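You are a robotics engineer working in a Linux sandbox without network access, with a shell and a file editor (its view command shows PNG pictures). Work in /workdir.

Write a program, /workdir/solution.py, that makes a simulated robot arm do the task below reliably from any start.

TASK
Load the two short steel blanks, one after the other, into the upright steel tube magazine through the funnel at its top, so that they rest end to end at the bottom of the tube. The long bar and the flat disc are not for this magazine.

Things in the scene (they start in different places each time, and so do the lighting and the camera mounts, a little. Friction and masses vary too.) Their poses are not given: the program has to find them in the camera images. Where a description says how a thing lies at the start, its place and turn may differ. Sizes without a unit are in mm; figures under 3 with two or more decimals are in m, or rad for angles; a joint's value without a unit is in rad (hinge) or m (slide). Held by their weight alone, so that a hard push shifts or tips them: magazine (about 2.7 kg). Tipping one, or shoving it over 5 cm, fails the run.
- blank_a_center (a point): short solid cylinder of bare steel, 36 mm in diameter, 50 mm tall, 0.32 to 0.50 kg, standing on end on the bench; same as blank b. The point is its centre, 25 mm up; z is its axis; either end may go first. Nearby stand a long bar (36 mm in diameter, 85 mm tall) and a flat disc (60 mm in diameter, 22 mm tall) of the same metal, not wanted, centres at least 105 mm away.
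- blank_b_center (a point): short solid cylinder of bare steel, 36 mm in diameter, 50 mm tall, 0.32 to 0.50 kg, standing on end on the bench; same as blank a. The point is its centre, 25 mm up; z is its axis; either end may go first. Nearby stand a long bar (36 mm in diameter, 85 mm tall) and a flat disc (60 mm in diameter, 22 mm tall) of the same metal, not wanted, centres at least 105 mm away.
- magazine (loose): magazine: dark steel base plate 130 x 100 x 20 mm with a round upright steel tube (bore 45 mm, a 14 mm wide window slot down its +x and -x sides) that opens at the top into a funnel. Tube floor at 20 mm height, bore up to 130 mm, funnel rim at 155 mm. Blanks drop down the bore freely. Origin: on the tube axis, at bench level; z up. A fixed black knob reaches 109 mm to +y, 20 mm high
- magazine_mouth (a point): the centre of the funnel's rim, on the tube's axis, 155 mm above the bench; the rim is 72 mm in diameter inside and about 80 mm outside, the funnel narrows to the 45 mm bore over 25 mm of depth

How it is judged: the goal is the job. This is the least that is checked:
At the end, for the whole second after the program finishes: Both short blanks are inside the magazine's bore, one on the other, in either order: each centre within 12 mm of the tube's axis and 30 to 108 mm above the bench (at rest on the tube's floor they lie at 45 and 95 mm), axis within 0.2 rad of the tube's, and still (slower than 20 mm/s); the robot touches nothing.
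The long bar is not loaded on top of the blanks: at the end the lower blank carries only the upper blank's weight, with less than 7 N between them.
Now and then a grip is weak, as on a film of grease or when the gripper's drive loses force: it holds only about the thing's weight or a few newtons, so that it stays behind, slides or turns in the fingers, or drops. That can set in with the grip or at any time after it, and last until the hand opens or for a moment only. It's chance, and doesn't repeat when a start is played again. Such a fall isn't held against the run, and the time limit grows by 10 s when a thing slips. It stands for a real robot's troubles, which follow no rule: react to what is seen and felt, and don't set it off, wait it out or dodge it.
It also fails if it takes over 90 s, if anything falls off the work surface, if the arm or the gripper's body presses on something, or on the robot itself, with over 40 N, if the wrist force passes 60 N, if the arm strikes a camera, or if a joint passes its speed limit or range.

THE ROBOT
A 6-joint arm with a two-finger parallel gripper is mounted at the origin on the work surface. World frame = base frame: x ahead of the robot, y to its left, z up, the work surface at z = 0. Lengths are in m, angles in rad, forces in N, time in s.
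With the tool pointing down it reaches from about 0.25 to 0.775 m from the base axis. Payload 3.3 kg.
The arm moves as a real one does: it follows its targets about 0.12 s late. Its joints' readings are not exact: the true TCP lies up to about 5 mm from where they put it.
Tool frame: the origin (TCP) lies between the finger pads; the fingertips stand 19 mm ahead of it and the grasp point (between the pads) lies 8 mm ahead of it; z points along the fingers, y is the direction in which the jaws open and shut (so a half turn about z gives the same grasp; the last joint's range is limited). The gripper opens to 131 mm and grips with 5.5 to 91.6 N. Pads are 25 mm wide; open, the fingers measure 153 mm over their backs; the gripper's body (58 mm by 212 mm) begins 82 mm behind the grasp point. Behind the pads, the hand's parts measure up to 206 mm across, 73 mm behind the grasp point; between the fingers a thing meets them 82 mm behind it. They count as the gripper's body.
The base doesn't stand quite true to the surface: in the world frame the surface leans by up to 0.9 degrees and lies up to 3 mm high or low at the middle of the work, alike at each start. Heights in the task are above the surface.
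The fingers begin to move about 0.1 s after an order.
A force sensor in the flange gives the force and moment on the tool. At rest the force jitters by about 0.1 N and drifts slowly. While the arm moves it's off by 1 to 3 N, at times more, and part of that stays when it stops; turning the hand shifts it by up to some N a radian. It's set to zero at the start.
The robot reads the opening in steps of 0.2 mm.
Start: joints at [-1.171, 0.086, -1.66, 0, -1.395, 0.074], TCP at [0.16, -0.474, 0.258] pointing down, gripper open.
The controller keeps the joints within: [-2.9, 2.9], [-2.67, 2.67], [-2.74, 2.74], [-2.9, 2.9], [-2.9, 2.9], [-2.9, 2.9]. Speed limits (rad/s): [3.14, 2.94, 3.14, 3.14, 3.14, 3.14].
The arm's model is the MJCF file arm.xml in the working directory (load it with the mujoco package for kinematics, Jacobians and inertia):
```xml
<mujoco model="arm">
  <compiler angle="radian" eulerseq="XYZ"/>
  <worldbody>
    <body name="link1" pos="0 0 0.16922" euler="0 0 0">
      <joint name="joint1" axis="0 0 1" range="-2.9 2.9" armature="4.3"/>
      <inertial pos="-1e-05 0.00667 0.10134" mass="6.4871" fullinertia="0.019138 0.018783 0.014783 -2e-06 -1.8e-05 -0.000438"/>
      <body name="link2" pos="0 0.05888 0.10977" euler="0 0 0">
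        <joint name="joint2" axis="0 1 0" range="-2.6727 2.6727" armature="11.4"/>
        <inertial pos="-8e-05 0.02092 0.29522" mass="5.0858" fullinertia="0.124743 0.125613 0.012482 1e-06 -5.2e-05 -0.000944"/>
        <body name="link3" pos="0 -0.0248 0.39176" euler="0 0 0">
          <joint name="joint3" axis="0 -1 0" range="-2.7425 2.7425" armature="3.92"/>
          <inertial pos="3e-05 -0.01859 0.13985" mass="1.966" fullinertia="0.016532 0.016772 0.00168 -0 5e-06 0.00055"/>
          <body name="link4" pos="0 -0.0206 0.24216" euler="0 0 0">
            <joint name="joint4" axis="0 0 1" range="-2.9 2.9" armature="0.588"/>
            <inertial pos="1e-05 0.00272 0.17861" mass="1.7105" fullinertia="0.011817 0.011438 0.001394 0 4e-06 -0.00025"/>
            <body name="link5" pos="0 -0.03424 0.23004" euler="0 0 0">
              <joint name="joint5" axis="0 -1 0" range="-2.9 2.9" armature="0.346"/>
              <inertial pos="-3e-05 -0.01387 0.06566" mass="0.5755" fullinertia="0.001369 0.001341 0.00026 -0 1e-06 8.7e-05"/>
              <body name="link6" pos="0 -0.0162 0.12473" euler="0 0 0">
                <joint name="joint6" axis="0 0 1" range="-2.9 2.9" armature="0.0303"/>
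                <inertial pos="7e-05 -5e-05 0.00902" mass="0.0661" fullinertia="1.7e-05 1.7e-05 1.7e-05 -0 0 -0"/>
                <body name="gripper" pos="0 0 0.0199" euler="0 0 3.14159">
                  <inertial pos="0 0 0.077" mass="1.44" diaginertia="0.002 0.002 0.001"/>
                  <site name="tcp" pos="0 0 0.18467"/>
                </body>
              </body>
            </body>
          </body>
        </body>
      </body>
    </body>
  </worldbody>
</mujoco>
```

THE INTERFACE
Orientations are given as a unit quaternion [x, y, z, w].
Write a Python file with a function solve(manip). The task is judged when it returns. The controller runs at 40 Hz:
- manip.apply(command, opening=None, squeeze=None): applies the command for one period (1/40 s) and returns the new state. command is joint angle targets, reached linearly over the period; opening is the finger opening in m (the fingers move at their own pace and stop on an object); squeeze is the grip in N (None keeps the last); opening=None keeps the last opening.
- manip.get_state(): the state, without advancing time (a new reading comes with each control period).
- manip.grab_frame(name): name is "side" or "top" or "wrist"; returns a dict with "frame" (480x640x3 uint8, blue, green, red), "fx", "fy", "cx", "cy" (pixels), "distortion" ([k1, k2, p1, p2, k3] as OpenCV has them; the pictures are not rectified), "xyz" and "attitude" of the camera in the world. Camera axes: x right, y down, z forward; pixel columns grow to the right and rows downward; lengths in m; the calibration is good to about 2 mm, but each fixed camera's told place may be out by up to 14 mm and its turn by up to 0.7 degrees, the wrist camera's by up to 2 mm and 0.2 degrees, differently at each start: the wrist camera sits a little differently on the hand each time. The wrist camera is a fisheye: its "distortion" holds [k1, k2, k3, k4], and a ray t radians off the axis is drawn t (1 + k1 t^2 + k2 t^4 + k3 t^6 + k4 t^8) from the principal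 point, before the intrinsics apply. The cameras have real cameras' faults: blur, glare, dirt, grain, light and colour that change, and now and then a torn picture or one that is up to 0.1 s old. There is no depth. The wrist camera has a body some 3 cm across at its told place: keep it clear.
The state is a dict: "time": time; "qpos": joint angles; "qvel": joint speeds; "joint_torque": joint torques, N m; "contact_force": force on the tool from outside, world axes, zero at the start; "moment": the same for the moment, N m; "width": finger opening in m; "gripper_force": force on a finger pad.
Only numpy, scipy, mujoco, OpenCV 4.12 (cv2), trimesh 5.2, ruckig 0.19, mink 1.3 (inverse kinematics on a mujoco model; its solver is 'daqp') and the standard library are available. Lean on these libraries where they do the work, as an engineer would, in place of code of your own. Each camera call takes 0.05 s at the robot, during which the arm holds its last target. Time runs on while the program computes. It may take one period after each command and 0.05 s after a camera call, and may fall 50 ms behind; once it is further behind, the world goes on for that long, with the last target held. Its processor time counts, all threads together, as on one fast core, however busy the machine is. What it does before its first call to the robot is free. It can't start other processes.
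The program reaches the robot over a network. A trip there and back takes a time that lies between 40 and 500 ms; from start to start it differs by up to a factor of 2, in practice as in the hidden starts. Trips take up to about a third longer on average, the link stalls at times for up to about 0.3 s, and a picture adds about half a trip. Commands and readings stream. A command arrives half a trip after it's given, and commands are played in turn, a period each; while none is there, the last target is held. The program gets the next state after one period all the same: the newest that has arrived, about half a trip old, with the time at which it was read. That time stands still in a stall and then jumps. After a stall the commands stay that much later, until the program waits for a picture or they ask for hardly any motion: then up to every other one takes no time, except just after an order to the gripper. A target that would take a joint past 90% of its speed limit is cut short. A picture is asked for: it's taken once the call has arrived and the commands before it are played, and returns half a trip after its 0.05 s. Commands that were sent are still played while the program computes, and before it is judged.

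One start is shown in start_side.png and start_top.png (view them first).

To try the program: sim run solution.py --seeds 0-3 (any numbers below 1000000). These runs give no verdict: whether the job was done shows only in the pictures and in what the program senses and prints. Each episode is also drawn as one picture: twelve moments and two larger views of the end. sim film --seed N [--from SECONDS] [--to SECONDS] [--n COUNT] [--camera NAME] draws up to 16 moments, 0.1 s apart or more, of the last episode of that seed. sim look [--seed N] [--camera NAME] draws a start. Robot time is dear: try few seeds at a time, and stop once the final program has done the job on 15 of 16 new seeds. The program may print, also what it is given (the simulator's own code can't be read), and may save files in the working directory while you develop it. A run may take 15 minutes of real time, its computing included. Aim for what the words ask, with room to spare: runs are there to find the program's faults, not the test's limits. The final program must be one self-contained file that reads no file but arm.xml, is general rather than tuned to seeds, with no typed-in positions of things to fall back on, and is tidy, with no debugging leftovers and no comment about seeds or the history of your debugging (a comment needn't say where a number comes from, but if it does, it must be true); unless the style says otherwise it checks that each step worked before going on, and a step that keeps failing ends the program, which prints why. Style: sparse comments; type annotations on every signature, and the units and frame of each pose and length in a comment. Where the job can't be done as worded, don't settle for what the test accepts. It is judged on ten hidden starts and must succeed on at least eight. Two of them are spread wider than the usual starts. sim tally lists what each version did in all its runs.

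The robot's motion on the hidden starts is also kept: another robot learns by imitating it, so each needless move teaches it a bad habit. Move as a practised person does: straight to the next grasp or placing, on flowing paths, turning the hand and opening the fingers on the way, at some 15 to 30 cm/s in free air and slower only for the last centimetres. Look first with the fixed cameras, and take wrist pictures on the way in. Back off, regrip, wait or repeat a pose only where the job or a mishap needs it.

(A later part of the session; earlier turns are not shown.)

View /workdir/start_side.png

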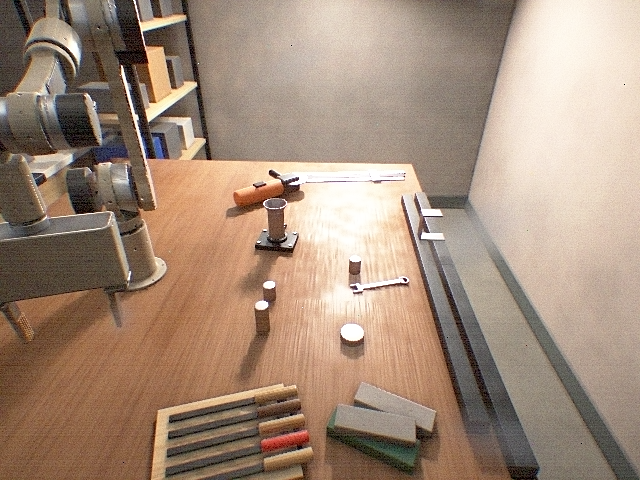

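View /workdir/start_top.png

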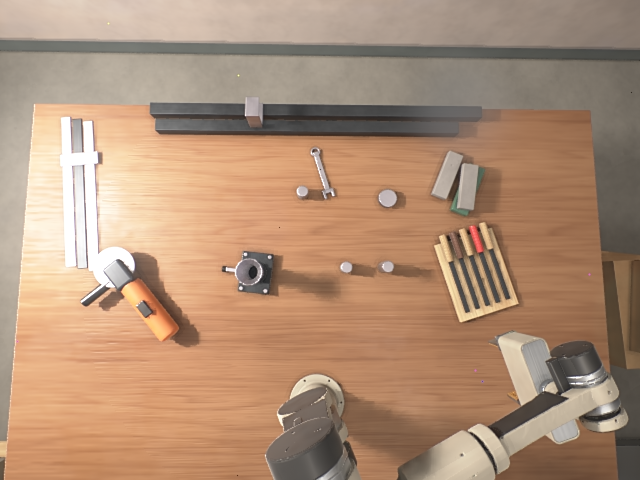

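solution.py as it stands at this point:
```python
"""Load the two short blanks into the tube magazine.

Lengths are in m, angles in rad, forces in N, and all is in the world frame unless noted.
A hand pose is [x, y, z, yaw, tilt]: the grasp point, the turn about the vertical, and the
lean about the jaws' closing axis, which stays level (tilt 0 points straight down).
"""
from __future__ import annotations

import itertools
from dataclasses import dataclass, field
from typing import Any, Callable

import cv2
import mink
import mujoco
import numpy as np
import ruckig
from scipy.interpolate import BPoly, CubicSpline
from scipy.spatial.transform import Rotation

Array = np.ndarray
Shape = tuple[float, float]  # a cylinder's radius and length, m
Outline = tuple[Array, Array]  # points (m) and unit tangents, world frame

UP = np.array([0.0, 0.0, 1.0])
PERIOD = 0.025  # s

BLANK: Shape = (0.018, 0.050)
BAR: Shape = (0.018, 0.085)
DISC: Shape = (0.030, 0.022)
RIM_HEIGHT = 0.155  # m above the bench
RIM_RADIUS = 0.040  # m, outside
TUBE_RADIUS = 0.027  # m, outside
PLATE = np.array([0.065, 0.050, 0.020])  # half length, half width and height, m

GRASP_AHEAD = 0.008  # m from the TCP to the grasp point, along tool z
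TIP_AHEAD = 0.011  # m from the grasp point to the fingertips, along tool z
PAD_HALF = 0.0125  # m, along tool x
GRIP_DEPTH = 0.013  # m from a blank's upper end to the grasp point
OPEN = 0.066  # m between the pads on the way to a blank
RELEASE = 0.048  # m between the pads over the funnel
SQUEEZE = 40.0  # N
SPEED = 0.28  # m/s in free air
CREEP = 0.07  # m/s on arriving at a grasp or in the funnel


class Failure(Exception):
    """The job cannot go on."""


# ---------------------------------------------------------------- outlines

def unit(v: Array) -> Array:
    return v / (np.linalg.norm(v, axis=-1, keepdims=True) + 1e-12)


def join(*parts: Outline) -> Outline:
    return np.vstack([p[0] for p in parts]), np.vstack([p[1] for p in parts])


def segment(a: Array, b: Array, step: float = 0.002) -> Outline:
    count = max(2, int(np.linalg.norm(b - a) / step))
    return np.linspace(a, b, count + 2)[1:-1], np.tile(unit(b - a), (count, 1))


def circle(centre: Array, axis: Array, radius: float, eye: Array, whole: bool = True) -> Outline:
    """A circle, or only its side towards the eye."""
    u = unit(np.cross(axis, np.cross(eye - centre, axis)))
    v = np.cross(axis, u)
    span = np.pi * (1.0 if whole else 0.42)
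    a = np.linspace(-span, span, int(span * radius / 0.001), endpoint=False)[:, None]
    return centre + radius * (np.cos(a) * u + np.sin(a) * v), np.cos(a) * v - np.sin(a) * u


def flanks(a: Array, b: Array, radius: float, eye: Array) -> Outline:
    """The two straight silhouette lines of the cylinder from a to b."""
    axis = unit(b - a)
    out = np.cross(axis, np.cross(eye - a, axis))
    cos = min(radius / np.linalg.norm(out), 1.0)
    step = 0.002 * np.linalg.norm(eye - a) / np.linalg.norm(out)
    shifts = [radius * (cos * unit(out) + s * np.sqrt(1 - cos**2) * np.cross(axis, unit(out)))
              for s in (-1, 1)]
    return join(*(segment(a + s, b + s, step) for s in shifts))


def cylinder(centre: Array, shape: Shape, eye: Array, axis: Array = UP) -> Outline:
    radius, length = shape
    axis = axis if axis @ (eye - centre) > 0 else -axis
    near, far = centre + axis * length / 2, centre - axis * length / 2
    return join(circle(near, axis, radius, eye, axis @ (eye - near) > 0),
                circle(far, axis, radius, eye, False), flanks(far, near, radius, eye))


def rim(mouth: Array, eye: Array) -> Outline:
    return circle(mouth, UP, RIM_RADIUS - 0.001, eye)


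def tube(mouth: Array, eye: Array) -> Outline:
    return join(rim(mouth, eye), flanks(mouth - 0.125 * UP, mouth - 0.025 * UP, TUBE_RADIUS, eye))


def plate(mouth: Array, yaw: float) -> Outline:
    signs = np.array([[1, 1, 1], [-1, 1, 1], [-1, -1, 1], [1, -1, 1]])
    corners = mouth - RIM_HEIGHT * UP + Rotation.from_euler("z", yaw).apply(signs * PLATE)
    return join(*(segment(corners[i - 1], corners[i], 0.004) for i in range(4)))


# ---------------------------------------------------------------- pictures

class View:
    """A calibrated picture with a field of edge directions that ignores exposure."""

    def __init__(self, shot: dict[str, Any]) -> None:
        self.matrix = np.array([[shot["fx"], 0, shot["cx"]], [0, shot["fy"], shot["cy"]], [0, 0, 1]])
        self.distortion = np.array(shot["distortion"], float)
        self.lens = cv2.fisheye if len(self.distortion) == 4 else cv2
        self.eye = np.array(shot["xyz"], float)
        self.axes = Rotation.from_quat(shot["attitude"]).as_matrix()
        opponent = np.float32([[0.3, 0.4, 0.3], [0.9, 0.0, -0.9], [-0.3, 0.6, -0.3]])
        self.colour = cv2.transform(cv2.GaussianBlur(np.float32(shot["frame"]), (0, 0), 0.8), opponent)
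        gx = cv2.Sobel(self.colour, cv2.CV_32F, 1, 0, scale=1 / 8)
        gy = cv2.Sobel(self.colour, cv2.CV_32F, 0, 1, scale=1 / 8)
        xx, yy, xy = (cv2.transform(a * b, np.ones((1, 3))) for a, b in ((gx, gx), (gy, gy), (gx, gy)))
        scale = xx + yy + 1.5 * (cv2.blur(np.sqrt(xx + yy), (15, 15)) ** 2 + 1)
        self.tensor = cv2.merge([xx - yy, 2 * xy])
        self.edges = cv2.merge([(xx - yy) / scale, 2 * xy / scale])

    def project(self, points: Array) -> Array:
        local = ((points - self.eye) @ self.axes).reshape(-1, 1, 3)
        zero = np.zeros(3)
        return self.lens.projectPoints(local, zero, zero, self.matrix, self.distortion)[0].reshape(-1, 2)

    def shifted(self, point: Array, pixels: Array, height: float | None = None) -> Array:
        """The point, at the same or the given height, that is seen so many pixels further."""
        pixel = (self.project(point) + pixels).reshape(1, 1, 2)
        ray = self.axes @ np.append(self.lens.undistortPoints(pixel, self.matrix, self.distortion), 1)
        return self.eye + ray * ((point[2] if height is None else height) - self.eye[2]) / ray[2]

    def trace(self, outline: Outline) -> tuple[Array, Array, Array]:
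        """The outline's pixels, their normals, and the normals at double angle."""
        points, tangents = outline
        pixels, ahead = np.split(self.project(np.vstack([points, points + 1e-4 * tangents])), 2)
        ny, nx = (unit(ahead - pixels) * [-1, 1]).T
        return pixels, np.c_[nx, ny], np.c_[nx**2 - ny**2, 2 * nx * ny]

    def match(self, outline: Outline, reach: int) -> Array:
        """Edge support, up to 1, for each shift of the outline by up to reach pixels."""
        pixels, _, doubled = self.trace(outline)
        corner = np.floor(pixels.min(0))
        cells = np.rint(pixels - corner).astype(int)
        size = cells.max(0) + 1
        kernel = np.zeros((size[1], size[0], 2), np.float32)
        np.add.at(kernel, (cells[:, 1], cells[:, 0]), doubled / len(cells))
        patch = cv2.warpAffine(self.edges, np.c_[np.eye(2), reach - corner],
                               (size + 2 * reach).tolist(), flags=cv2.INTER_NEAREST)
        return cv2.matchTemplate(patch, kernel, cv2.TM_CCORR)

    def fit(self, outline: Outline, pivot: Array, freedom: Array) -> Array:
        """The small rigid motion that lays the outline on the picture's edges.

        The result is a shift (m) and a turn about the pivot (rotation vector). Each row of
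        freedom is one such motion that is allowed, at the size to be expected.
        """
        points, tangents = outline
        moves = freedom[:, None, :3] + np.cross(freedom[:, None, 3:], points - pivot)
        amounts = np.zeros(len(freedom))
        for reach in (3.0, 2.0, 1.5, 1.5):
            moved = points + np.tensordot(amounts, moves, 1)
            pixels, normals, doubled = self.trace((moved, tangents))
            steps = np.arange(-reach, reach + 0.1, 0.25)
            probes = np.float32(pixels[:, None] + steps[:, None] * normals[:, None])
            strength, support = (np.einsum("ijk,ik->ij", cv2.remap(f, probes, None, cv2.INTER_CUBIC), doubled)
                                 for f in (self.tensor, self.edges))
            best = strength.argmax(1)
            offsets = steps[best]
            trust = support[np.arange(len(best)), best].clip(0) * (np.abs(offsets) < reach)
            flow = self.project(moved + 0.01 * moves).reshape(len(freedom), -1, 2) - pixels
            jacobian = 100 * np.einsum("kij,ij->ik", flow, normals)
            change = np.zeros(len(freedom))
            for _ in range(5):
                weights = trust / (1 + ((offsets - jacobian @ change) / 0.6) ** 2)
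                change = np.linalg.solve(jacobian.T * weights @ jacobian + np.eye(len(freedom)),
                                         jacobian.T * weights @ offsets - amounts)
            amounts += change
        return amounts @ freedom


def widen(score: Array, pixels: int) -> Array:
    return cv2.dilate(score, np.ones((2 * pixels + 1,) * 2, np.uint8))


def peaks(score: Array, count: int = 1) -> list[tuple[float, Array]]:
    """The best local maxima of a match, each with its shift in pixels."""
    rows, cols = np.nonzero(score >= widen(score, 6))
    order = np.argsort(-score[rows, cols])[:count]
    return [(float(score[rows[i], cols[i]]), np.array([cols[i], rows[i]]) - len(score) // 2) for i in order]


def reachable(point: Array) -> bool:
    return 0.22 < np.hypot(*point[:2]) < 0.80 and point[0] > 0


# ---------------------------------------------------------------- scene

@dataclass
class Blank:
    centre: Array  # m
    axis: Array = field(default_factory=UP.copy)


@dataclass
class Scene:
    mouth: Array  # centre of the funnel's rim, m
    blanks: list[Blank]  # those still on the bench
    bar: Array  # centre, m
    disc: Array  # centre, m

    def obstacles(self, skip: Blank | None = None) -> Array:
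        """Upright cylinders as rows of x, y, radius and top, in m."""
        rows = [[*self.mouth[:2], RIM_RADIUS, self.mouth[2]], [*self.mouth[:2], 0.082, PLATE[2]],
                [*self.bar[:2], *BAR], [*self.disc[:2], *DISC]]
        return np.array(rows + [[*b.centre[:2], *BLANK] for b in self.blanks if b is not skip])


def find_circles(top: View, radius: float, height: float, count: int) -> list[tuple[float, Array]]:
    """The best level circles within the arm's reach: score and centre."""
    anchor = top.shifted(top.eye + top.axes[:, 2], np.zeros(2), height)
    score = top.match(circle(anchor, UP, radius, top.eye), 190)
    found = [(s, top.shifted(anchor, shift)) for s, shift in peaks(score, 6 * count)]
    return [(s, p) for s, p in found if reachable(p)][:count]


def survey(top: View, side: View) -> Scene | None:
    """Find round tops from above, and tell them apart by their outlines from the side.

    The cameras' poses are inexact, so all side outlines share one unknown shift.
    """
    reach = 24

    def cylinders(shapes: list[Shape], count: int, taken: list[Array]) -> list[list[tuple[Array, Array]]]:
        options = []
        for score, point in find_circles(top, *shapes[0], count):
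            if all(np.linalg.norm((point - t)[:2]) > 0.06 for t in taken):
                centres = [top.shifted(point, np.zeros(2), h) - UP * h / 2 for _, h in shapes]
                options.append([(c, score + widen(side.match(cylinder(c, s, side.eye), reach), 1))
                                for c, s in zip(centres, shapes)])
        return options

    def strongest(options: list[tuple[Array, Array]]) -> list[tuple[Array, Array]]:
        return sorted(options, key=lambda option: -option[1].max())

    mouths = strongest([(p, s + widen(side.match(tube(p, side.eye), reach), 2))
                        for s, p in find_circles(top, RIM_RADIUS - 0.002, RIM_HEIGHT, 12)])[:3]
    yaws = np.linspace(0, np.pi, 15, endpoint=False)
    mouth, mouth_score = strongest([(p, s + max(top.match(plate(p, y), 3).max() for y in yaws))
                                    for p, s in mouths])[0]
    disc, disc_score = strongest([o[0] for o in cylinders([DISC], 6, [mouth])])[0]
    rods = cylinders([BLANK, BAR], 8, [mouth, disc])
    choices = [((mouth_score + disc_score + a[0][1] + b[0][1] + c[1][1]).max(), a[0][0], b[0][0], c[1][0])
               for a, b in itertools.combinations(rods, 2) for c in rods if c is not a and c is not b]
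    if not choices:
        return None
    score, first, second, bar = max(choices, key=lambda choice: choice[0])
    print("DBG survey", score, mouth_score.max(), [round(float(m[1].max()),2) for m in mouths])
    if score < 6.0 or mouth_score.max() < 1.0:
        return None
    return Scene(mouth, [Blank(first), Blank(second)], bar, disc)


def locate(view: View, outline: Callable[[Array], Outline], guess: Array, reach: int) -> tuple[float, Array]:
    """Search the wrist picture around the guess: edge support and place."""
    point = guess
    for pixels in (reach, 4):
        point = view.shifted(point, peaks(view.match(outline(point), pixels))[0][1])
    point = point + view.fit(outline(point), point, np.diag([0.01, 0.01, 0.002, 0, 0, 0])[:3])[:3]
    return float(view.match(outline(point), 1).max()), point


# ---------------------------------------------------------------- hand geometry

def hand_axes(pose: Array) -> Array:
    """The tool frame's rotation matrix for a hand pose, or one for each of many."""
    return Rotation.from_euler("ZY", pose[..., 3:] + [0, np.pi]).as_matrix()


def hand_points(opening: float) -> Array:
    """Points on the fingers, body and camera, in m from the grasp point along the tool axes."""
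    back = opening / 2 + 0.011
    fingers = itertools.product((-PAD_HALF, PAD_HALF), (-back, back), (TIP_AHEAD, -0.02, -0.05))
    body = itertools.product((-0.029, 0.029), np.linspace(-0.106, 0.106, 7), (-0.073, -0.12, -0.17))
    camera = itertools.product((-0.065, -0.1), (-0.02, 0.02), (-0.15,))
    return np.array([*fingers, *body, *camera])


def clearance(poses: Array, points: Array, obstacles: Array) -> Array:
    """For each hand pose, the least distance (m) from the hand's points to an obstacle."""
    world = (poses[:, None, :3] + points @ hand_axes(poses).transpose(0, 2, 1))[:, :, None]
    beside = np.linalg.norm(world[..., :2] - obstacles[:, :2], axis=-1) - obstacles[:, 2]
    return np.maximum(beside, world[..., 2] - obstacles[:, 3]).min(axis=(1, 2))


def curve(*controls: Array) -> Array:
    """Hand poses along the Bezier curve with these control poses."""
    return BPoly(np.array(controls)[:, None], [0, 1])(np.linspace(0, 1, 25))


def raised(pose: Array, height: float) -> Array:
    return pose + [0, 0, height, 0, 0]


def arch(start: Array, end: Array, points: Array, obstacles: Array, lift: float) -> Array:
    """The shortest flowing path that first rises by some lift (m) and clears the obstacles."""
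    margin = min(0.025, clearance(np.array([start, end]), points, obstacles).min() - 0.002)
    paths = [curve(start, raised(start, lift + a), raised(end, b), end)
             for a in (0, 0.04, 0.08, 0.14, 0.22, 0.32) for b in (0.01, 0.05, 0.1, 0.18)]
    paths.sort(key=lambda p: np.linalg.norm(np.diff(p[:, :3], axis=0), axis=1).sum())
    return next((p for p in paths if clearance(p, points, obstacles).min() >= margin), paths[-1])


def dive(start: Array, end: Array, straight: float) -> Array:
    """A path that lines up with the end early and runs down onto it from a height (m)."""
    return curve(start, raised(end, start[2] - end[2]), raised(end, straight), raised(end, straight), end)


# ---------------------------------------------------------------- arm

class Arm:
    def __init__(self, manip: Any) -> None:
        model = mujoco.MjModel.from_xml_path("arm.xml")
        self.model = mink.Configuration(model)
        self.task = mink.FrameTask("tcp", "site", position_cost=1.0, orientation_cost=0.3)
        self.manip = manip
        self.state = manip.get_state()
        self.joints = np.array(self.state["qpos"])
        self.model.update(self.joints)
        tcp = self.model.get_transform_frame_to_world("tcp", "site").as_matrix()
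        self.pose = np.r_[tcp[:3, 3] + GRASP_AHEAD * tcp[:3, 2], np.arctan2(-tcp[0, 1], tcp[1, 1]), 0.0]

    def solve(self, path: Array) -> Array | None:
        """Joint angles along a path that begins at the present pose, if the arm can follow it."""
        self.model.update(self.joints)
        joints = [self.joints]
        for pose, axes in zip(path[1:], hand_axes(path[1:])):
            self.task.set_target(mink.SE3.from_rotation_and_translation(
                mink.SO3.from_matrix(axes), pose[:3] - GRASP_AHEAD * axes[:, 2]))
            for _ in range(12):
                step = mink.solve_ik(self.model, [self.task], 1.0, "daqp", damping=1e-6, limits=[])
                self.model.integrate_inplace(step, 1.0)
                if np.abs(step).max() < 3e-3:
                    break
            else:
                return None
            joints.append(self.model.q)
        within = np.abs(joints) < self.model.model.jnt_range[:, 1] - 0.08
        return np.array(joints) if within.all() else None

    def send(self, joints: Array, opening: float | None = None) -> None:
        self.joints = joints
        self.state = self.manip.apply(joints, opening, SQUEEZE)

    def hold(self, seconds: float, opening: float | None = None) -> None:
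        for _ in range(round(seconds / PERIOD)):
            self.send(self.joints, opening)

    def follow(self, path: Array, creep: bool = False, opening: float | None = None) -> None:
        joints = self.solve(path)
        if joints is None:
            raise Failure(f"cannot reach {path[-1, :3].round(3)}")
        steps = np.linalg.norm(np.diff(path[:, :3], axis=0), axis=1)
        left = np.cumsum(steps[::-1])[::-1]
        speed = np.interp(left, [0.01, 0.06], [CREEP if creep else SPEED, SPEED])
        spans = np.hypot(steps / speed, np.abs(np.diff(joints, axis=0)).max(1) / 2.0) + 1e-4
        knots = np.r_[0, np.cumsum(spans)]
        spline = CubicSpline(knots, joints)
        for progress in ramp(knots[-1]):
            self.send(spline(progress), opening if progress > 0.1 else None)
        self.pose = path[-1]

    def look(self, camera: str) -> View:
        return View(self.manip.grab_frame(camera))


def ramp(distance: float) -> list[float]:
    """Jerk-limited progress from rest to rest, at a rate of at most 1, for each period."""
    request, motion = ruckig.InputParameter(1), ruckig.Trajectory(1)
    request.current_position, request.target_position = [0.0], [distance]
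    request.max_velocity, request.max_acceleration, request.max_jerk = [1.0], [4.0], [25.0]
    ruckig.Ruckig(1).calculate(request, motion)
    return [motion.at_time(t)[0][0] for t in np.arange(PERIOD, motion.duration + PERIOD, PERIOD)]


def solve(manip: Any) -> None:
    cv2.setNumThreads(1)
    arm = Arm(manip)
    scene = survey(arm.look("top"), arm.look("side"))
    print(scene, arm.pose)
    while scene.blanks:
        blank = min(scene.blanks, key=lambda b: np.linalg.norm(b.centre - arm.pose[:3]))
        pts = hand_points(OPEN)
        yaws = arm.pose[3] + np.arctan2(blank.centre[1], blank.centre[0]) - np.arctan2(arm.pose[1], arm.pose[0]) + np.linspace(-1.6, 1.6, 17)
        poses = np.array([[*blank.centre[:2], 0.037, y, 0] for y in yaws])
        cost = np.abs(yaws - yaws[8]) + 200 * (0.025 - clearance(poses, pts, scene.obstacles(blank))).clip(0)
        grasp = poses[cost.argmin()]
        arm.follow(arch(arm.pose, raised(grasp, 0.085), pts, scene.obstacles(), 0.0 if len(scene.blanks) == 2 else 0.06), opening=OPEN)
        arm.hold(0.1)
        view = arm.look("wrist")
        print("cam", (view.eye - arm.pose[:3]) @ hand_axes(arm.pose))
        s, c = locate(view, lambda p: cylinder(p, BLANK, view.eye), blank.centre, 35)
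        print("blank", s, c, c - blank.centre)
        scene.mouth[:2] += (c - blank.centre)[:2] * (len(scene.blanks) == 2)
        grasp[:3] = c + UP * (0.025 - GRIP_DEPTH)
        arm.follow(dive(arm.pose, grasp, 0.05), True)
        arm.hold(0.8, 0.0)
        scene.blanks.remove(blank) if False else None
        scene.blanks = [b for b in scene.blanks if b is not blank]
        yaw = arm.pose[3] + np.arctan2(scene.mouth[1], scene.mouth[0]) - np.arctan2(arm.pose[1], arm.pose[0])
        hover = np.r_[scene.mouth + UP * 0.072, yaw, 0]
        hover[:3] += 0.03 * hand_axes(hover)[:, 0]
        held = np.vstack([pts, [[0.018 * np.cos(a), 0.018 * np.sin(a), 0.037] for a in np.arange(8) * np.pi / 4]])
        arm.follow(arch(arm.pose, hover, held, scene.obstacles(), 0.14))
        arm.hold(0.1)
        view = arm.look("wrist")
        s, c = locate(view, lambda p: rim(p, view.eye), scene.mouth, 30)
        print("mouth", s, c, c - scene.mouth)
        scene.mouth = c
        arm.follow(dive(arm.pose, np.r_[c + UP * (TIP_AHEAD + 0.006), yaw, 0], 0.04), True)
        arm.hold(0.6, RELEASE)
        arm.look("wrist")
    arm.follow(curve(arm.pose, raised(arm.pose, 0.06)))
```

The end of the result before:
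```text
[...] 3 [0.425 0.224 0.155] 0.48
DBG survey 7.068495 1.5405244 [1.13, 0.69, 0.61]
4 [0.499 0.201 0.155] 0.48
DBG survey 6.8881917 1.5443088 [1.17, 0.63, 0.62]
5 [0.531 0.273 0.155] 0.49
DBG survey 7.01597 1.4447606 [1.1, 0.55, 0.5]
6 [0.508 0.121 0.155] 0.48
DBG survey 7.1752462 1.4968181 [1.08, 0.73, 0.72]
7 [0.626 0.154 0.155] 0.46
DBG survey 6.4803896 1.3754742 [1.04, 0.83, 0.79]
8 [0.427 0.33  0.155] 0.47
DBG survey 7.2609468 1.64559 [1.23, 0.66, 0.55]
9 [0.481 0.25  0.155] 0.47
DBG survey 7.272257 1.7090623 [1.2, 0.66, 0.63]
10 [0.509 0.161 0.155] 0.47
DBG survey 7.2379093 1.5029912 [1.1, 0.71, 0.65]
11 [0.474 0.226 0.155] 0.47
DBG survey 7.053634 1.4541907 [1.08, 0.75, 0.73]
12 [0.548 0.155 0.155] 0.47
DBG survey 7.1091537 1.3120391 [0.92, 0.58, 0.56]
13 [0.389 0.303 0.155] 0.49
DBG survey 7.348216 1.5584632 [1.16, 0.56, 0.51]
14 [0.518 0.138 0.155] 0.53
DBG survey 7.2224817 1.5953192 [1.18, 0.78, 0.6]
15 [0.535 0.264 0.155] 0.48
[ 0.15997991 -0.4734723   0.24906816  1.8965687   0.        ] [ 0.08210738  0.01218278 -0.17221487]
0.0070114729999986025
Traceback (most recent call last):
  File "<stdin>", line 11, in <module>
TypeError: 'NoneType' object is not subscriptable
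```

```bash
cd /workdir; python - <<'E'
s=open('solution.py').read()
s=s.replace('''Rotation.from_euler("ZY", pose[..., 3:] + [0, np.pi]).as_matrix()''','''Rotation.from_euler("ZY", pose[..., 3:]).as_matrix() * [1, -1, -1]''')
s=s.replace("np.arctan2(-tcp[0, 1], tcp[1, 1])","np.arctan2(tcp[1, 0], tcp[0, 0])")
s=s.replace("(-0.065, -0.1), (-0.02, 0.02), (-0.15,)","(0.06, 0.1), (-0.01, 0.035), (-0.15,)")
s=s.replace("hover[:3] += 0.03","hover[:3] -= 0.03")
open('solution.py','w').write(s)
E
cat solution.py dev/rec.py > dev/try.py; time sim run dev/try.py --seeds 0-1
```

```text
seed 0: ran (20.96 s, 0.05 s of it while the program computed)
  peaks (forces smoothed over 0.04 s; joint_speed as a share of its limit): {'wrist_N': 8.01, 'joint_speed': 0.2}
  printed:
    DBG survey 7.1755695 1.525229 [1.19, 0.9, 0.65]
    Scene(mouth=array([0.65231501, 0.28755498, 0.155     ]), blanks=[Blank(centre=array([ 0.6402065 , -0.26089813,  0.025     ]), axis=array([0., 0., 1.])), Blank(centre=array([ 0.44539984, -0.32856481,  0.025     ]), axis=array([0., 0., 1.]))], bar=array([ 0.60766131, -0.03682381,  0.0425    ]), disc=array([ 0.4793543 , -0.03932405,  0.011     ])) [ 0.15998164 -0.47347426  0.24907922 -1.245012    0.        ]
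    cam [ 0.08082415  0.01247359 -0.17219685]
    blank 0.48051854968070984 [ 0.43839842 -0.32818841  0.02422103] [-0.00700142  0.00037639 -0.00077897]
    mouth 0.5352739095687866 [0.63882655 0.28545275 0.15278572] [-0.00648705 -0.00247863 -0.00221428]
    cam [ 0.0808208   0.01264524 -0.17222094]
    blank 0.5686767101287842 [ 0.6308064  -0.26124753  0.02158304] [-0.0094001  -0.0003494  -0.00341696]
    mouth 0.5087408423423767 [0.63851469 0.2852742  0.15002641] [-0.00031186 -0.00017855 -0.00275931]
    saved run 1
seed 1: ran (18.63 s, 0.05 s of it while the program computed)
  peaks (forces smoothed over 0.04 s; joint_speed as a share of its limit): {'wrist_N': 9.13, 'joint_speed': 0.2}
  printed:
    DBG survey 6.9445915 1.5527359 [1.13, 0.78, 0.7]
    Scene(mouth=array([0.52495188, 0.26993188, 0.155     ]), blanks=[Blank(centre=array([0.45820681, 0.06523103, 0.025     ]), axis=array([0., 0., 1.])), Blank(centre=array([ 0.46749437, -0.10003737,  0.025     ]), axis=array([0., 0., 1.]))], bar=array([ 0.58502511, -0.02909093,  0.0425    ]), disc=array([ 0.58344803, -0.18155424,  0.011     ])) [ 0.1599815  -0.47347182  0.24907409 -1.24501916  0.        ]
    cam [ 0.08027267  0.01260157 -0.17238704]
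    blank 0.36356741189956665 [ 0.47404869 -0.12157723  0.02446333] [ 0.00655432 -0.02153986 -0.00053667]
    mouth 0.43716901540756226 [0.53394687 0.25365166 0.15124244] [ 0.00244067  0.00525963 -0.00375756]
    cam [ 0.08230379  0.01084823 -0.17270368]
    blank 0.39019477367401123 [0.46320152 0.04727424 0.02468083] [ 0.00499471 -0.0179568  -0.00031917]
    mouth 0.4387783706188202 [0.53366812 0.25397066 0.14909255] [-0.00027874  0.000319   -0.00214989]
    saved run 0
seed 0 drawn, picture: /workdir/pics/film_18_0.png
seed 1 drawn, picture: /workdir/pics/film_18_1.png
2 run

real	1m29.053s
user	0m0.066s
sys	0m0.047s
```

View /workdir/pics/film_18_0.png

```bash
cd /workdir; cat > dev/w.py <<'E'
import pickle,cv2,numpy as np,sys
ims=[]
for k in sys.argv[1:]:
    log,shots=pickle.load(open(f'data/run{k}.pkl','rb'))
    ims+=[cv2.resize(f['frame'][100:340,200:440],None,fx=2,fy=2,interpolation=cv2.INTER_CUBIC) for n,i,f in shots if n=='wrist']
while len(ims)%4: ims.append(ims[0]*0)
cv2.imwrite('m.png',np.vstack([np.hstack(ims[i:i+4]) for i in range(0,len(ims),4)]))
E
python dev/w.py 0 1
cat > dev/l.py <<'E'
import pickle,numpy as np,sys,mujoco
log,shots=pickle.load(open(f'data/run{sys.argv[1]}.pkl','rb'))
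m=mujoco.MjModel.from_xml_path('arm.xml');d=mujoco.MjData(m)
def fk(q): d.qpos[:]=q; mujoco.mj_kinematics(m,d); return d.site_xpos[0].copy()
np.set_printoptions(suppress=True,linewidth=200)
a,b,st=[int(x) for x in sys.argv[2:5]]
for i,(q,o,s) in enumerate(log):
    for n,j,f in shots:
        if j==i and a<=i<b: print('SHOT',n)
    if a<=i<b and i%st==0: print(i,round(s['time'],2),(fk(q)*1e3).round(1),((fk(s['qpos'])-fk(q))*1e3).round(1),o,round(s['width']*1e3,1),round(s['gripper_force'],1),s['contact_force'].round(1))
E
python dev/l.py 1 0 450 4
```

View /workdir/m.png

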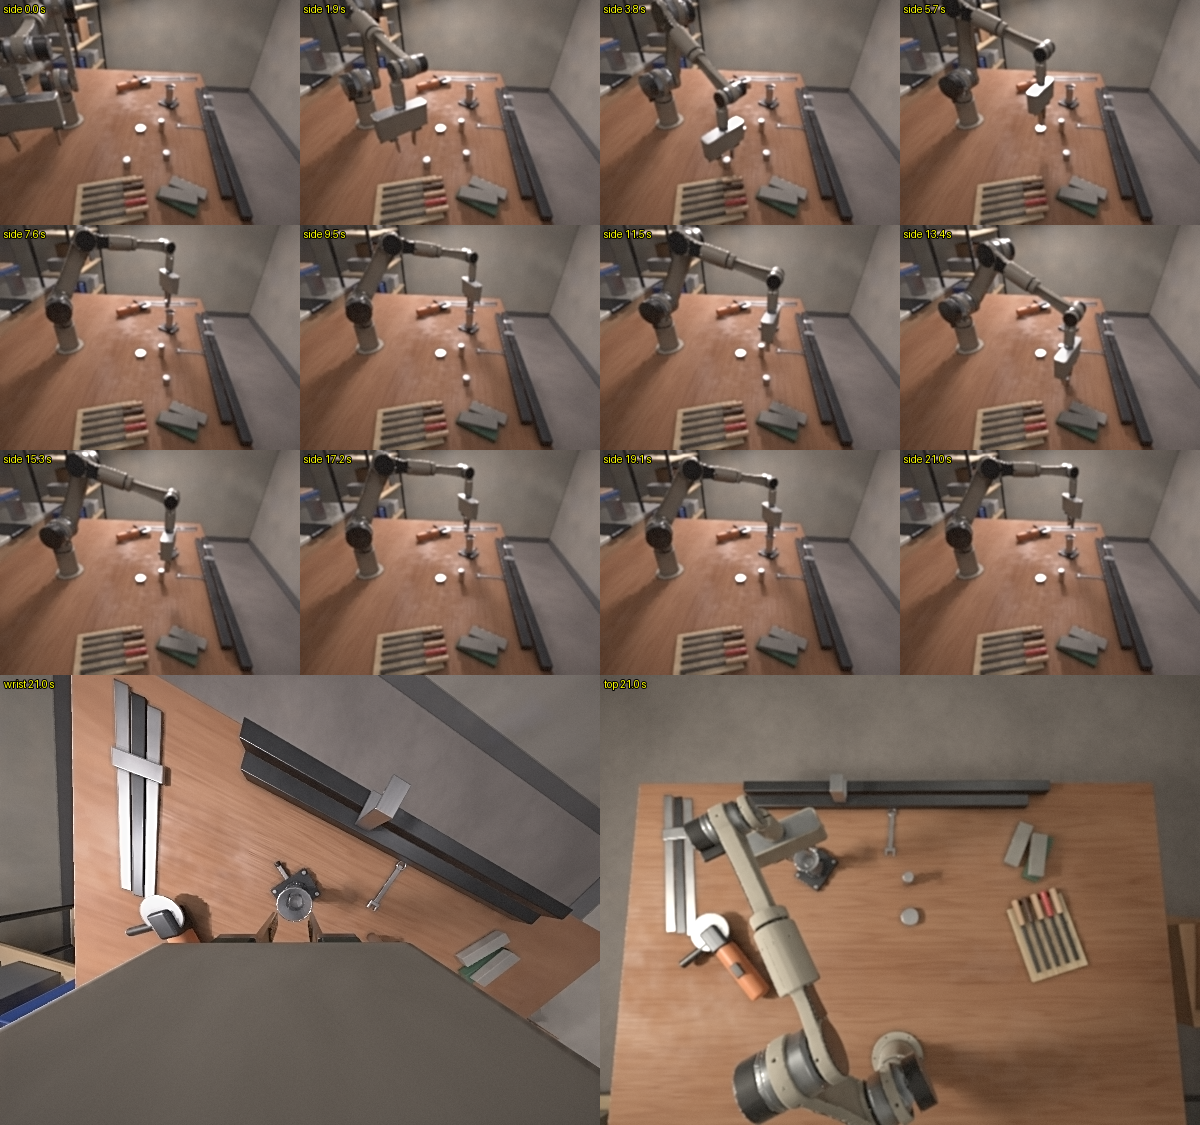

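```text
SHOT top
SHOT side
0 0.53 [ 160.  -473.5  257.1] [-0. -0.  0.] None 131.1 0.0 [-0.1 -0.1 -0.2]
4 0.62 [ 161.8 -472.6  256.3] [-1.8 -0.9  0.7] None 131.1 0.0 [ 0.1 -0.2  0.2]
8 0.72 [ 170.4 -468.2  252.8] [-10.4  -5.3   4.3] None 131.1 0.0 [0.  0.  0.1]
12 0.81 [ 187.6 -459.4  245.7] [-27.6 -14.   11.4] 0.066 131.1 0.0 [-0.6 -0.6  0.1]
16 0.93 [ 209.6 -448.3  236.5] [-46.1 -23.5  19.4] 0.066 131.1 0.0 [-1.3 -0.6 -0.3]
20 1.02 [ 232.2 -436.8  227.1] [-58.3 -30.1  24.5] 0.066 131.1 0.0 [-0.2  0.1  0.3]
24 1.11 [ 254.8 -425.3  217.6] [-66.  -33.8  27.7] 0.066 123.3 0.0 [-1.3  0.3 -0.6]
28 1.22 [ 277.4 -413.9  208.1] [-65.  -33.   28.1] 0.066 100.1 0.0 [-0.2  0.4 -1.2]
32 1.32 [ 300.  -402.4  198.5] [-64.8 -33.   30.2] 0.066 77.0 0.0 [-2.6  0.6 -0.8]
36 1.41 [ 322.6 -390.9  188.8] [-66.4 -34.1  31.9] 0.066 67.6 0.0 [-1.9  1.2 -0.4]
40 1.52 [ 345.1 -379.5  179. ] [-62.6 -32.2  30.5] 0.066 66.1 0.0 [-3.   0.5  0.4]
44 1.62 [ 367.7 -368.   169. ] [-62.6 -32.2  30.8] 0.066 65.9 0.0 [-2.6  1.2  0.6]
48 1.73 [ 390.3 -356.5  158.9] [-63.  -31.7  30.6] 0.066 65.9 0.0 [-2.7  0.8 -0.5]
52 1.82 [ 412.6 -345.2  148.5] [-66.  -31.2  30.2] 0.066 65.9 0.0 [-3.5  0.5 -1.3]
56 1.92 [ 431.7 -335.5  139.1] [-63.  -29.1  29.2] 0.066 65.9 0.0 [-2.8  0.1  0.2]
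60 2.02 [ 442.6 -330.   132.9] [-49.4 -22.5  24.6] 0.066 65.9 0.0 [-3.2  0.4 -1. ]
64 2.12 [ 445.3 -328.6  130.2] [-30.4 -13.   17.2] 0.066 65.9 0.0 [-4.6  0.2 -0.7]
68 2.23 [ 445.4 -328.6  130. ] [-13.4  -4.2   8.2] None 65.9 0.0 [-4.3  0.1 -0.4]
SHOT wrist
72 2.58 [ 445.4 -328.6  130. ] [-0.5  0.2  0.5] None 65.9 0.0 [-4.3 -0.3 -0.3]
76 2.68 [ 443.6 -328.5  129. ] [ 1.6 -0.1  1.7] None 65.9 0.0 [-4.6 -0.6 -0.5]
80 2.77 [ 440.4 -328.3  119.5] [ 4.8 -0.3 11.2] None 65.9 0.0 [-4.7 -0.6 -0.8]
84 2.88 [ 438.7 -328.2   99.3] [ 6.8 -0.6 31.2] None 65.9 0.0 [-4.9 -0.5 -0.4]
88 2.98 [ 438.4 -328.2   78.4] [ 7.7 -1.  49.7] None 65.9 0.0 [-4.4 -0.5  1.3]
92 3.08 [ 438.4 -328.2   63.6] [ 5.5 -0.4 52.6] None 65.9 0.0 [-4.5  0.4  1.7]
96 3.17 [ 438.4 -328.2   53.7] [ 3.4  0.1 43.3] None 65.9 0.0 [-5.5 -0.5 -0.3]
100 3.28 [ 438.4 -328.2   47.8] [ 1.8  0.9 27. ] None 65.9 0.0 [-4.8 -0.4 -1.3]
104 3.38 [ 438.4 -328.2   44.9] [ 1.3  1.  15.7] None 65.9 0.0 [-4.6 -0.2 -1.1]
108 3.48 [ 438.4 -328.2   44.2] [1.  0.7 7.7] None 65.9 0.0 [-5.   0.3 -0.5]
112 3.58 [ 438.4 -328.2   44.2] [0.7 0.3 3. ] 0.0 65.9 0.0 [-4.8 -0.5 -0.5]
116 3.68 [ 438.4 -328.2   44.2] [0.5 0.  1. ] 0.0 65.9 0.0 [-4.8 -0.2 -0.6]
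120 3.78 [ 438.4 -328.2   44.2] [ 0.5 -0.1  0.7] 0.0 65.9 0.0 [-4.8 -0.7 -0.5]
124 3.88 [ 438.4 -328.2   44.2] [ 0.4 -0.2  0.6] 0.0 53.2 0.0 [-4.7 -0.6 -0.4]
128 3.98 [ 438.4 -328.2   44.2] [ 0.3 -0.2  0.6] 0.0 35.0 40.0 [-4.8  0.3  1.8]
132 4.08 [ 438.4 -328.2   44.2] [ 0.3 -0.2  0.6] 0.0 35.0 40.0 [-4.8  0.2  1.2]
136 4.18 [ 438.4 -328.2   44.2] [ 0.4 -0.2  0.5] 0.0 35.0 40.0 [-4.8  0.6  5.4]
140 4.28 [ 438.4 -328.2   44.2] [ 0.4 -0.2  0.5] 0.0 35.0 40.0 [-4.8  0.8  6.4]
144 4.38 [ 438.4 -328.2   44.4] [ 0.3 -0.2  0.4] None 35.0 40.0 [-4.6  0.8  6.7]
148 4.48 [ 438.4 -328.1   48.1] [ 0.3 -0.3 -3.3] None 35.0 40.0 [-4.9  0.9  6.6]
152 4.58 [ 439.2 -325.3   60.7] [ -0.5  -3.  -16. ] None 35.0 40.0 [-4.7  0.9  6.6]
156 4.68 [ 442.6 -314.2   80.4] [ -3.8 -14.2 -35.6] None 35.0 40.0 [-5.1  0.7  6.9]
160 4.78 [ 448.2 -295.2   99. ] [-11.8 -31.6 -51.6] None 35.0 40.0 [-5.4 -0.6 -7.9]
164 4.88 [ 454.7 -273.4  114.1] [-20.3 -48.7 -55.3] None 35.0 40.0 [-6.5 -2.1 -7.6]
168 4.98 [ 461.6 -250.3  126.8] [-21.7 -58.9 -45.6] None 35.0 40.0 [-4.7 -2.3 -4.5]
172 5.08 [ 468.7 -226.4  137.7] [-20.2 -64.5 -36.2] None 35.0 40.0 [-5.5 -0.9 -5.5]
176 5.17 [ 475.9 -202.1  147.4] [-19.5 -69.2 -30.8] None 35.0 40.0 [-5.8 -2.8 -4.9]
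180 5.28 [ 483.2 -177.6  156.2] [-19.3 -68.3 -26.3] None 35.0 40.0 [-5.2 -1.7 -5.5]
184 5.38 [ 490.6 -152.7  164.1] [-20.2 -71.  -24.8] None 35.0 40.0 [-6.1 -0.8 -5. ]
188 5.48 [ 498.  -127.8  171.4] [-20.2 -69.3 -22.4] None 35.0 40.0 [-6.3 -2.3 -5. ]
192 5.58 [ 505.5 -102.6  178.2] [-22.2 -69.2 -22.4] None 35.0 40.0 [-7.8 -1.8 -4.8]
196 5.67 [513.  -77.4 184.5] [-23.7 -71.6 -22.3] None 35.0 40.0 [-6.8 -2.  -4.6]
200 5.78 [520.6 -52.  190.3] [-22.8 -70.1 -20.3] None 35.0 40.0 [-6.5 -3.3 -4.2]
204 5.88 [528.1 -26.5 195.8] [-23.3 -72.7 -19.6] None 35.0 40.0 [-6.9 -3.2 -5.4]
208 5.97 [535.7  -1.  201. ] [-23.1 -73.1 -17.2] None 35.0 40.0 [-7.2 -2.8 -4.3]
212 6.08 [543.4  24.7 205.8] [-22.7 -73.5 -14.4] None 35.0 40.0 [-8.  -1.9 -4.6]
216 6.17 [551.1  50.5 210.4] [-23.2 -76.  -13.6] None 35.0 40.0 [-8.  -3.6 -4.1]
220 6.28 [558.7  76.3 214.7] [-22.6 -74.3 -12.5] None 35.0 40.0 [-8.8 -3.2 -4.7]
224 6.38 [566.5 102.3 218.7] [-21.9 -72.5 -11.4] None 35.0 40.0 [-8.7 -4.3 -4.9]
228 6.48 [574.2 128.1 222.4] [-21.8 -72.6 -10.6] None 35.0 40.0 [-9.3 -4.6 -4.9]
232 6.58 [581.8 153.9 225.8] [-21.6 -72.6  -9.8] None 35.0 40.0 [-9.4 -4.8 -5.2]
236 6.67 [589.5 179.6 228.9] [-22.1 -74.6  -9.3] None 35.0 40.0 [-8.9 -4.7 -4.7]
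240 6.78 [597.1 205.2 231.7] [-21.2 -72.3  -8. ] None 35.0 40.0 [-9.6 -5.8 -5.1]
244 6.87 [604.6 230.6 234. ] [-22.3 -76.3  -7.6] None 35.0 40.0 [-9.3 -4.7 -4. ]
248 6.98 [611.5 253.7 235.6] [-20.1 -69.5  -5.5] None 35.0 40.0 [-9.1 -5.5 -5. ]
252 7.08 [616.1 269.2 236.2] [-16.9 -59.5  -3.4] None 35.0 40.0 [-8.9 -5.8 -4.9]
256 7.18 [617.8 274.9 235.2] [-11.  -40.3  -0.2] None 35.0 40.0 [-9.3 -4.9 -4.5]
260 7.27 [618.  275.5 235. ] [ -5.5 -22.8   0.9] None 35.0 40.0 [-9.3 -3.9 -4.5]
264 7.38 [618.  275.5 235. ] [-0.6 -6.8  0.3] None 35.0 40.0 [-8.1 -5.1 -4.9]
SHOT wrist
268 7.73 [618.9 276.  235. ] [-1.  -1.7  0.3] None 35.0 40.0 [-8.7 -6.  -5.3]
272 7.83 [625.2 279.  234.1] [-7.2 -4.2  1.7] None 35.0 40.0 [-9.  -6.4 -4.7]
276 7.94 [636.4 284.3 224.3] [-18.3  -9.   11.4] None 35.0 40.0 [-9.3 -6.6 -5.2]
280 8.04 [638.7 285.4 207. ] [-18.2  -8.8  28.6] None 35.0 40.0 [-10.2  -6.7  -5. ]
284 8.13 [638.8 285.5 194.1] [-10.6  -4.9  39.8] None 35.0 40.0 [-10.4  -7.5  -3. ]
288 8.24 [638.8 285.5 185.6] [-1.8 -0.4 34.6] None 35.0 40.0 [-9.2 -6.6 -4.8]
292 8.33 [638.8 285.5 180.6] [ 0.8  1.  23.6] None 35.0 40.0 [-7.8 -7.5 -5. ]
296 8.44 [638.8 285.5 178.2] [-0.8  0.1 12.4] None 35.0 40.0 [-10.   -6.9  -6.1]
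300 8.54 [638.8 285.5 177.8] [-0.8  0.1  6.5] None 35.0 40.0 [-9.2 -6.1 -5.5]
304 8.63 [638.8 285.5 177.8] [-0.3  0.4  3.3] 0.048 35.0 40.0 [-9.3 -7.2 -5.8]
308 8.74 [638.8 285.5 177.8] [-0.1  0.5  1.2] 0.048 35.0 40.0 [-9.1 -6.6 -5.1]
312 8.83 [638.8 285.5 177.8] [-0.1  0.5  0.7] 0.048 35.3 12.0 [-9.2 -6.5 -5.1]
316 8.93 [638.8 285.5 177.8] [0.  0.6 0.8] 0.048 45.6 0.0 [-9.5 -6.5 -0. ]
320 9.04 [638.8 285.5 177.8] [0.1 0.6 0.8] 0.048 47.7 0.0 [-9.3 -6.7  0.2]
324 9.13 [638.8 285.5 177.8] [0.1 0.6 0.8] 0.048 47.9 0.0 [-9.5 -6.7  0. ]
SHOT wrist
328 9.53 [638.8 285.4 178.3] [-0.1  0.5 -0.3] None 48.1 0.0 [-8.9 -6.9 -0.4]
332 9.62 [638.8 283.4 183.6] [-0.2  2.5 -5.9] None 48.1 0.0 [-9.1 -6.8  0.2]
336 9.72 [638.9 269.7 191.5] [ -0.3  16.2 -13.8] None 48.1 0.0 [-9.5 -7.  -0.2]
340 9.82 [638.9 245.4 195.7] [ -0.3  40.4 -18.1] 0.066 48.1 0.0 [-9.2 -6.2 -0.1]
344 9.93 [639.  218.  197.1] [ -0.7  61.7 -15.8] 0.066 48.1 0.0 [-9.3 -4.3 -1.3]
348 10.03 [639.1 190.6 196.8] [ 0.9 71.5 -6.4] 0.066 53.0 0.0 [-8.9 -2.9 -1.3]
352 10.12 [639.1 163.2 195.6] [-0.5 71.5  0.5] 0.066 64.2 0.0 [-8.7 -4.8 -0.2]
356 10.22 [639.2 135.8 193.7] [-1.1 70.6  3.8] 0.066 65.7 0.0 [-10.2  -4.8   0.4]
360 10.32 [639.3 108.5 191.3] [-1.2 70.2  5.5] 0.066 65.9 0.0 [-8.5 -5.   0.1]
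364 10.43 [639.3  81.3 188.5] [-1.3 70.   6.6] 0.066 65.9 0.0 [-8.4 -4.6  0.1]
368 10.52 [639.4  54.1 185.4] [-1.4 72.2  7.8] 0.066 65.9 0.0 [-8.8 -5.2 -0.5]
372 10.62 [639.5  27.  182.1] [-1.4 69.9  8.4] 0.066 65.9 0.0 [-7.9 -5.1  0.3]
376 10.72 [639.5  -0.1 178.5] [-1.5 69.8  9.1] 0.066 65.9 0.0 [-8.  -4.4 -0. ]
380 10.82 [639.6 -27.2 174.6] [-1.6 70.2  9.8] 0.066 65.9 0.0 [-8.9 -5.2 -0.3]
384 10.93 [639.7 -54.2 170.6] [-1.6 71.7 10.6] 0.066 65.9 0.0 [-8.4 -4.5 -1.1]
388 11.03 [639.8 -81.3 166.4] [-1.5 72.1 12.4] 0.066 65.9 0.0 [-8.  -4.   0.1]
392 11.12 [ 639.8 -108.3  162. ] [-1.1 74.3 15.6] 0.066 65.9 0.0 [-8.7 -3.9  0. ]
396 11.22 [ 639.9 -135.3  157.4] [-2.1 72.1 15.6] 0.066 65.9 0.0 [-7.4 -2.4  0.5]
400 11.32 [ 640.  -162.2  152.6] [-3.9 72.2 14.3] 0.066 65.9 0.0 [-9.7 -3.2 -0.9]
404 11.4 [ 640.  -189.2  147.5] [-4.1 79.  15.8] 0.066 65.9 0.0 [-7.6 -3.1 -0.7]
408 11.52 [ 640.1 -216.   142.1] [-3.9 74.5 16.1] 0.066 65.9 0.0 [-7.4 -2.5 -0.7]
412 11.62 [ 640.2 -240.1  136.7] [-3.8 71.8 16.7] 0.066 65.9 0.0 [-7.7 -2.5  0. ]
416 11.72 [ 640.2 -255.5  132.7] [-3.8 58.2 15.1] 0.066 65.9 0.0 [-6.9 -2.4  0.8]
420 11.82 [ 640.2 -260.5  130.3] [-3.6 37.  12.2] 0.066 65.9 0.0 [-7.5 -2.6  0.3]
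424 11.93 [ 640.2 -260.9  130. ] [-3.5 15.7  7.1] None 65.9 0.0 [-6.2 -3.5  0.1]
SHOT wrist
428 12.28 [ 640.2 -260.9  130. ] [-1.  -0.2  0.4] None 65.9 0.0 [-6.8 -1.  -0.3]
432 12.38 [ 638.3 -261.   129.4] [ 1.3 -0.3  1.4] None 65.9 0.0 [-7.  -0.7  0.3]
436 12.48 [ 634.  -261.1  120.6] [ 5.9 -0.2 10.1] None 65.9 0.0 [-6.4 -0.9  0.2]
440 12.57 [ 631.4 -261.2  100.3] [ 8.8 -0.2 30.2] None 65.9 0.0 [-6.6 -0.6  0.2]
444 12.68 [ 630.8 -261.2   78.2] [ 8.7  0.  48.1] None 65.9 0.0 [-6.  -1.7  1.2]
448 12.78 [ 630.8 -261.2   62.6] [ 4.8  0.6 51.9] None 65.9 0.0 [-6.5 -0.9  0.2]
```

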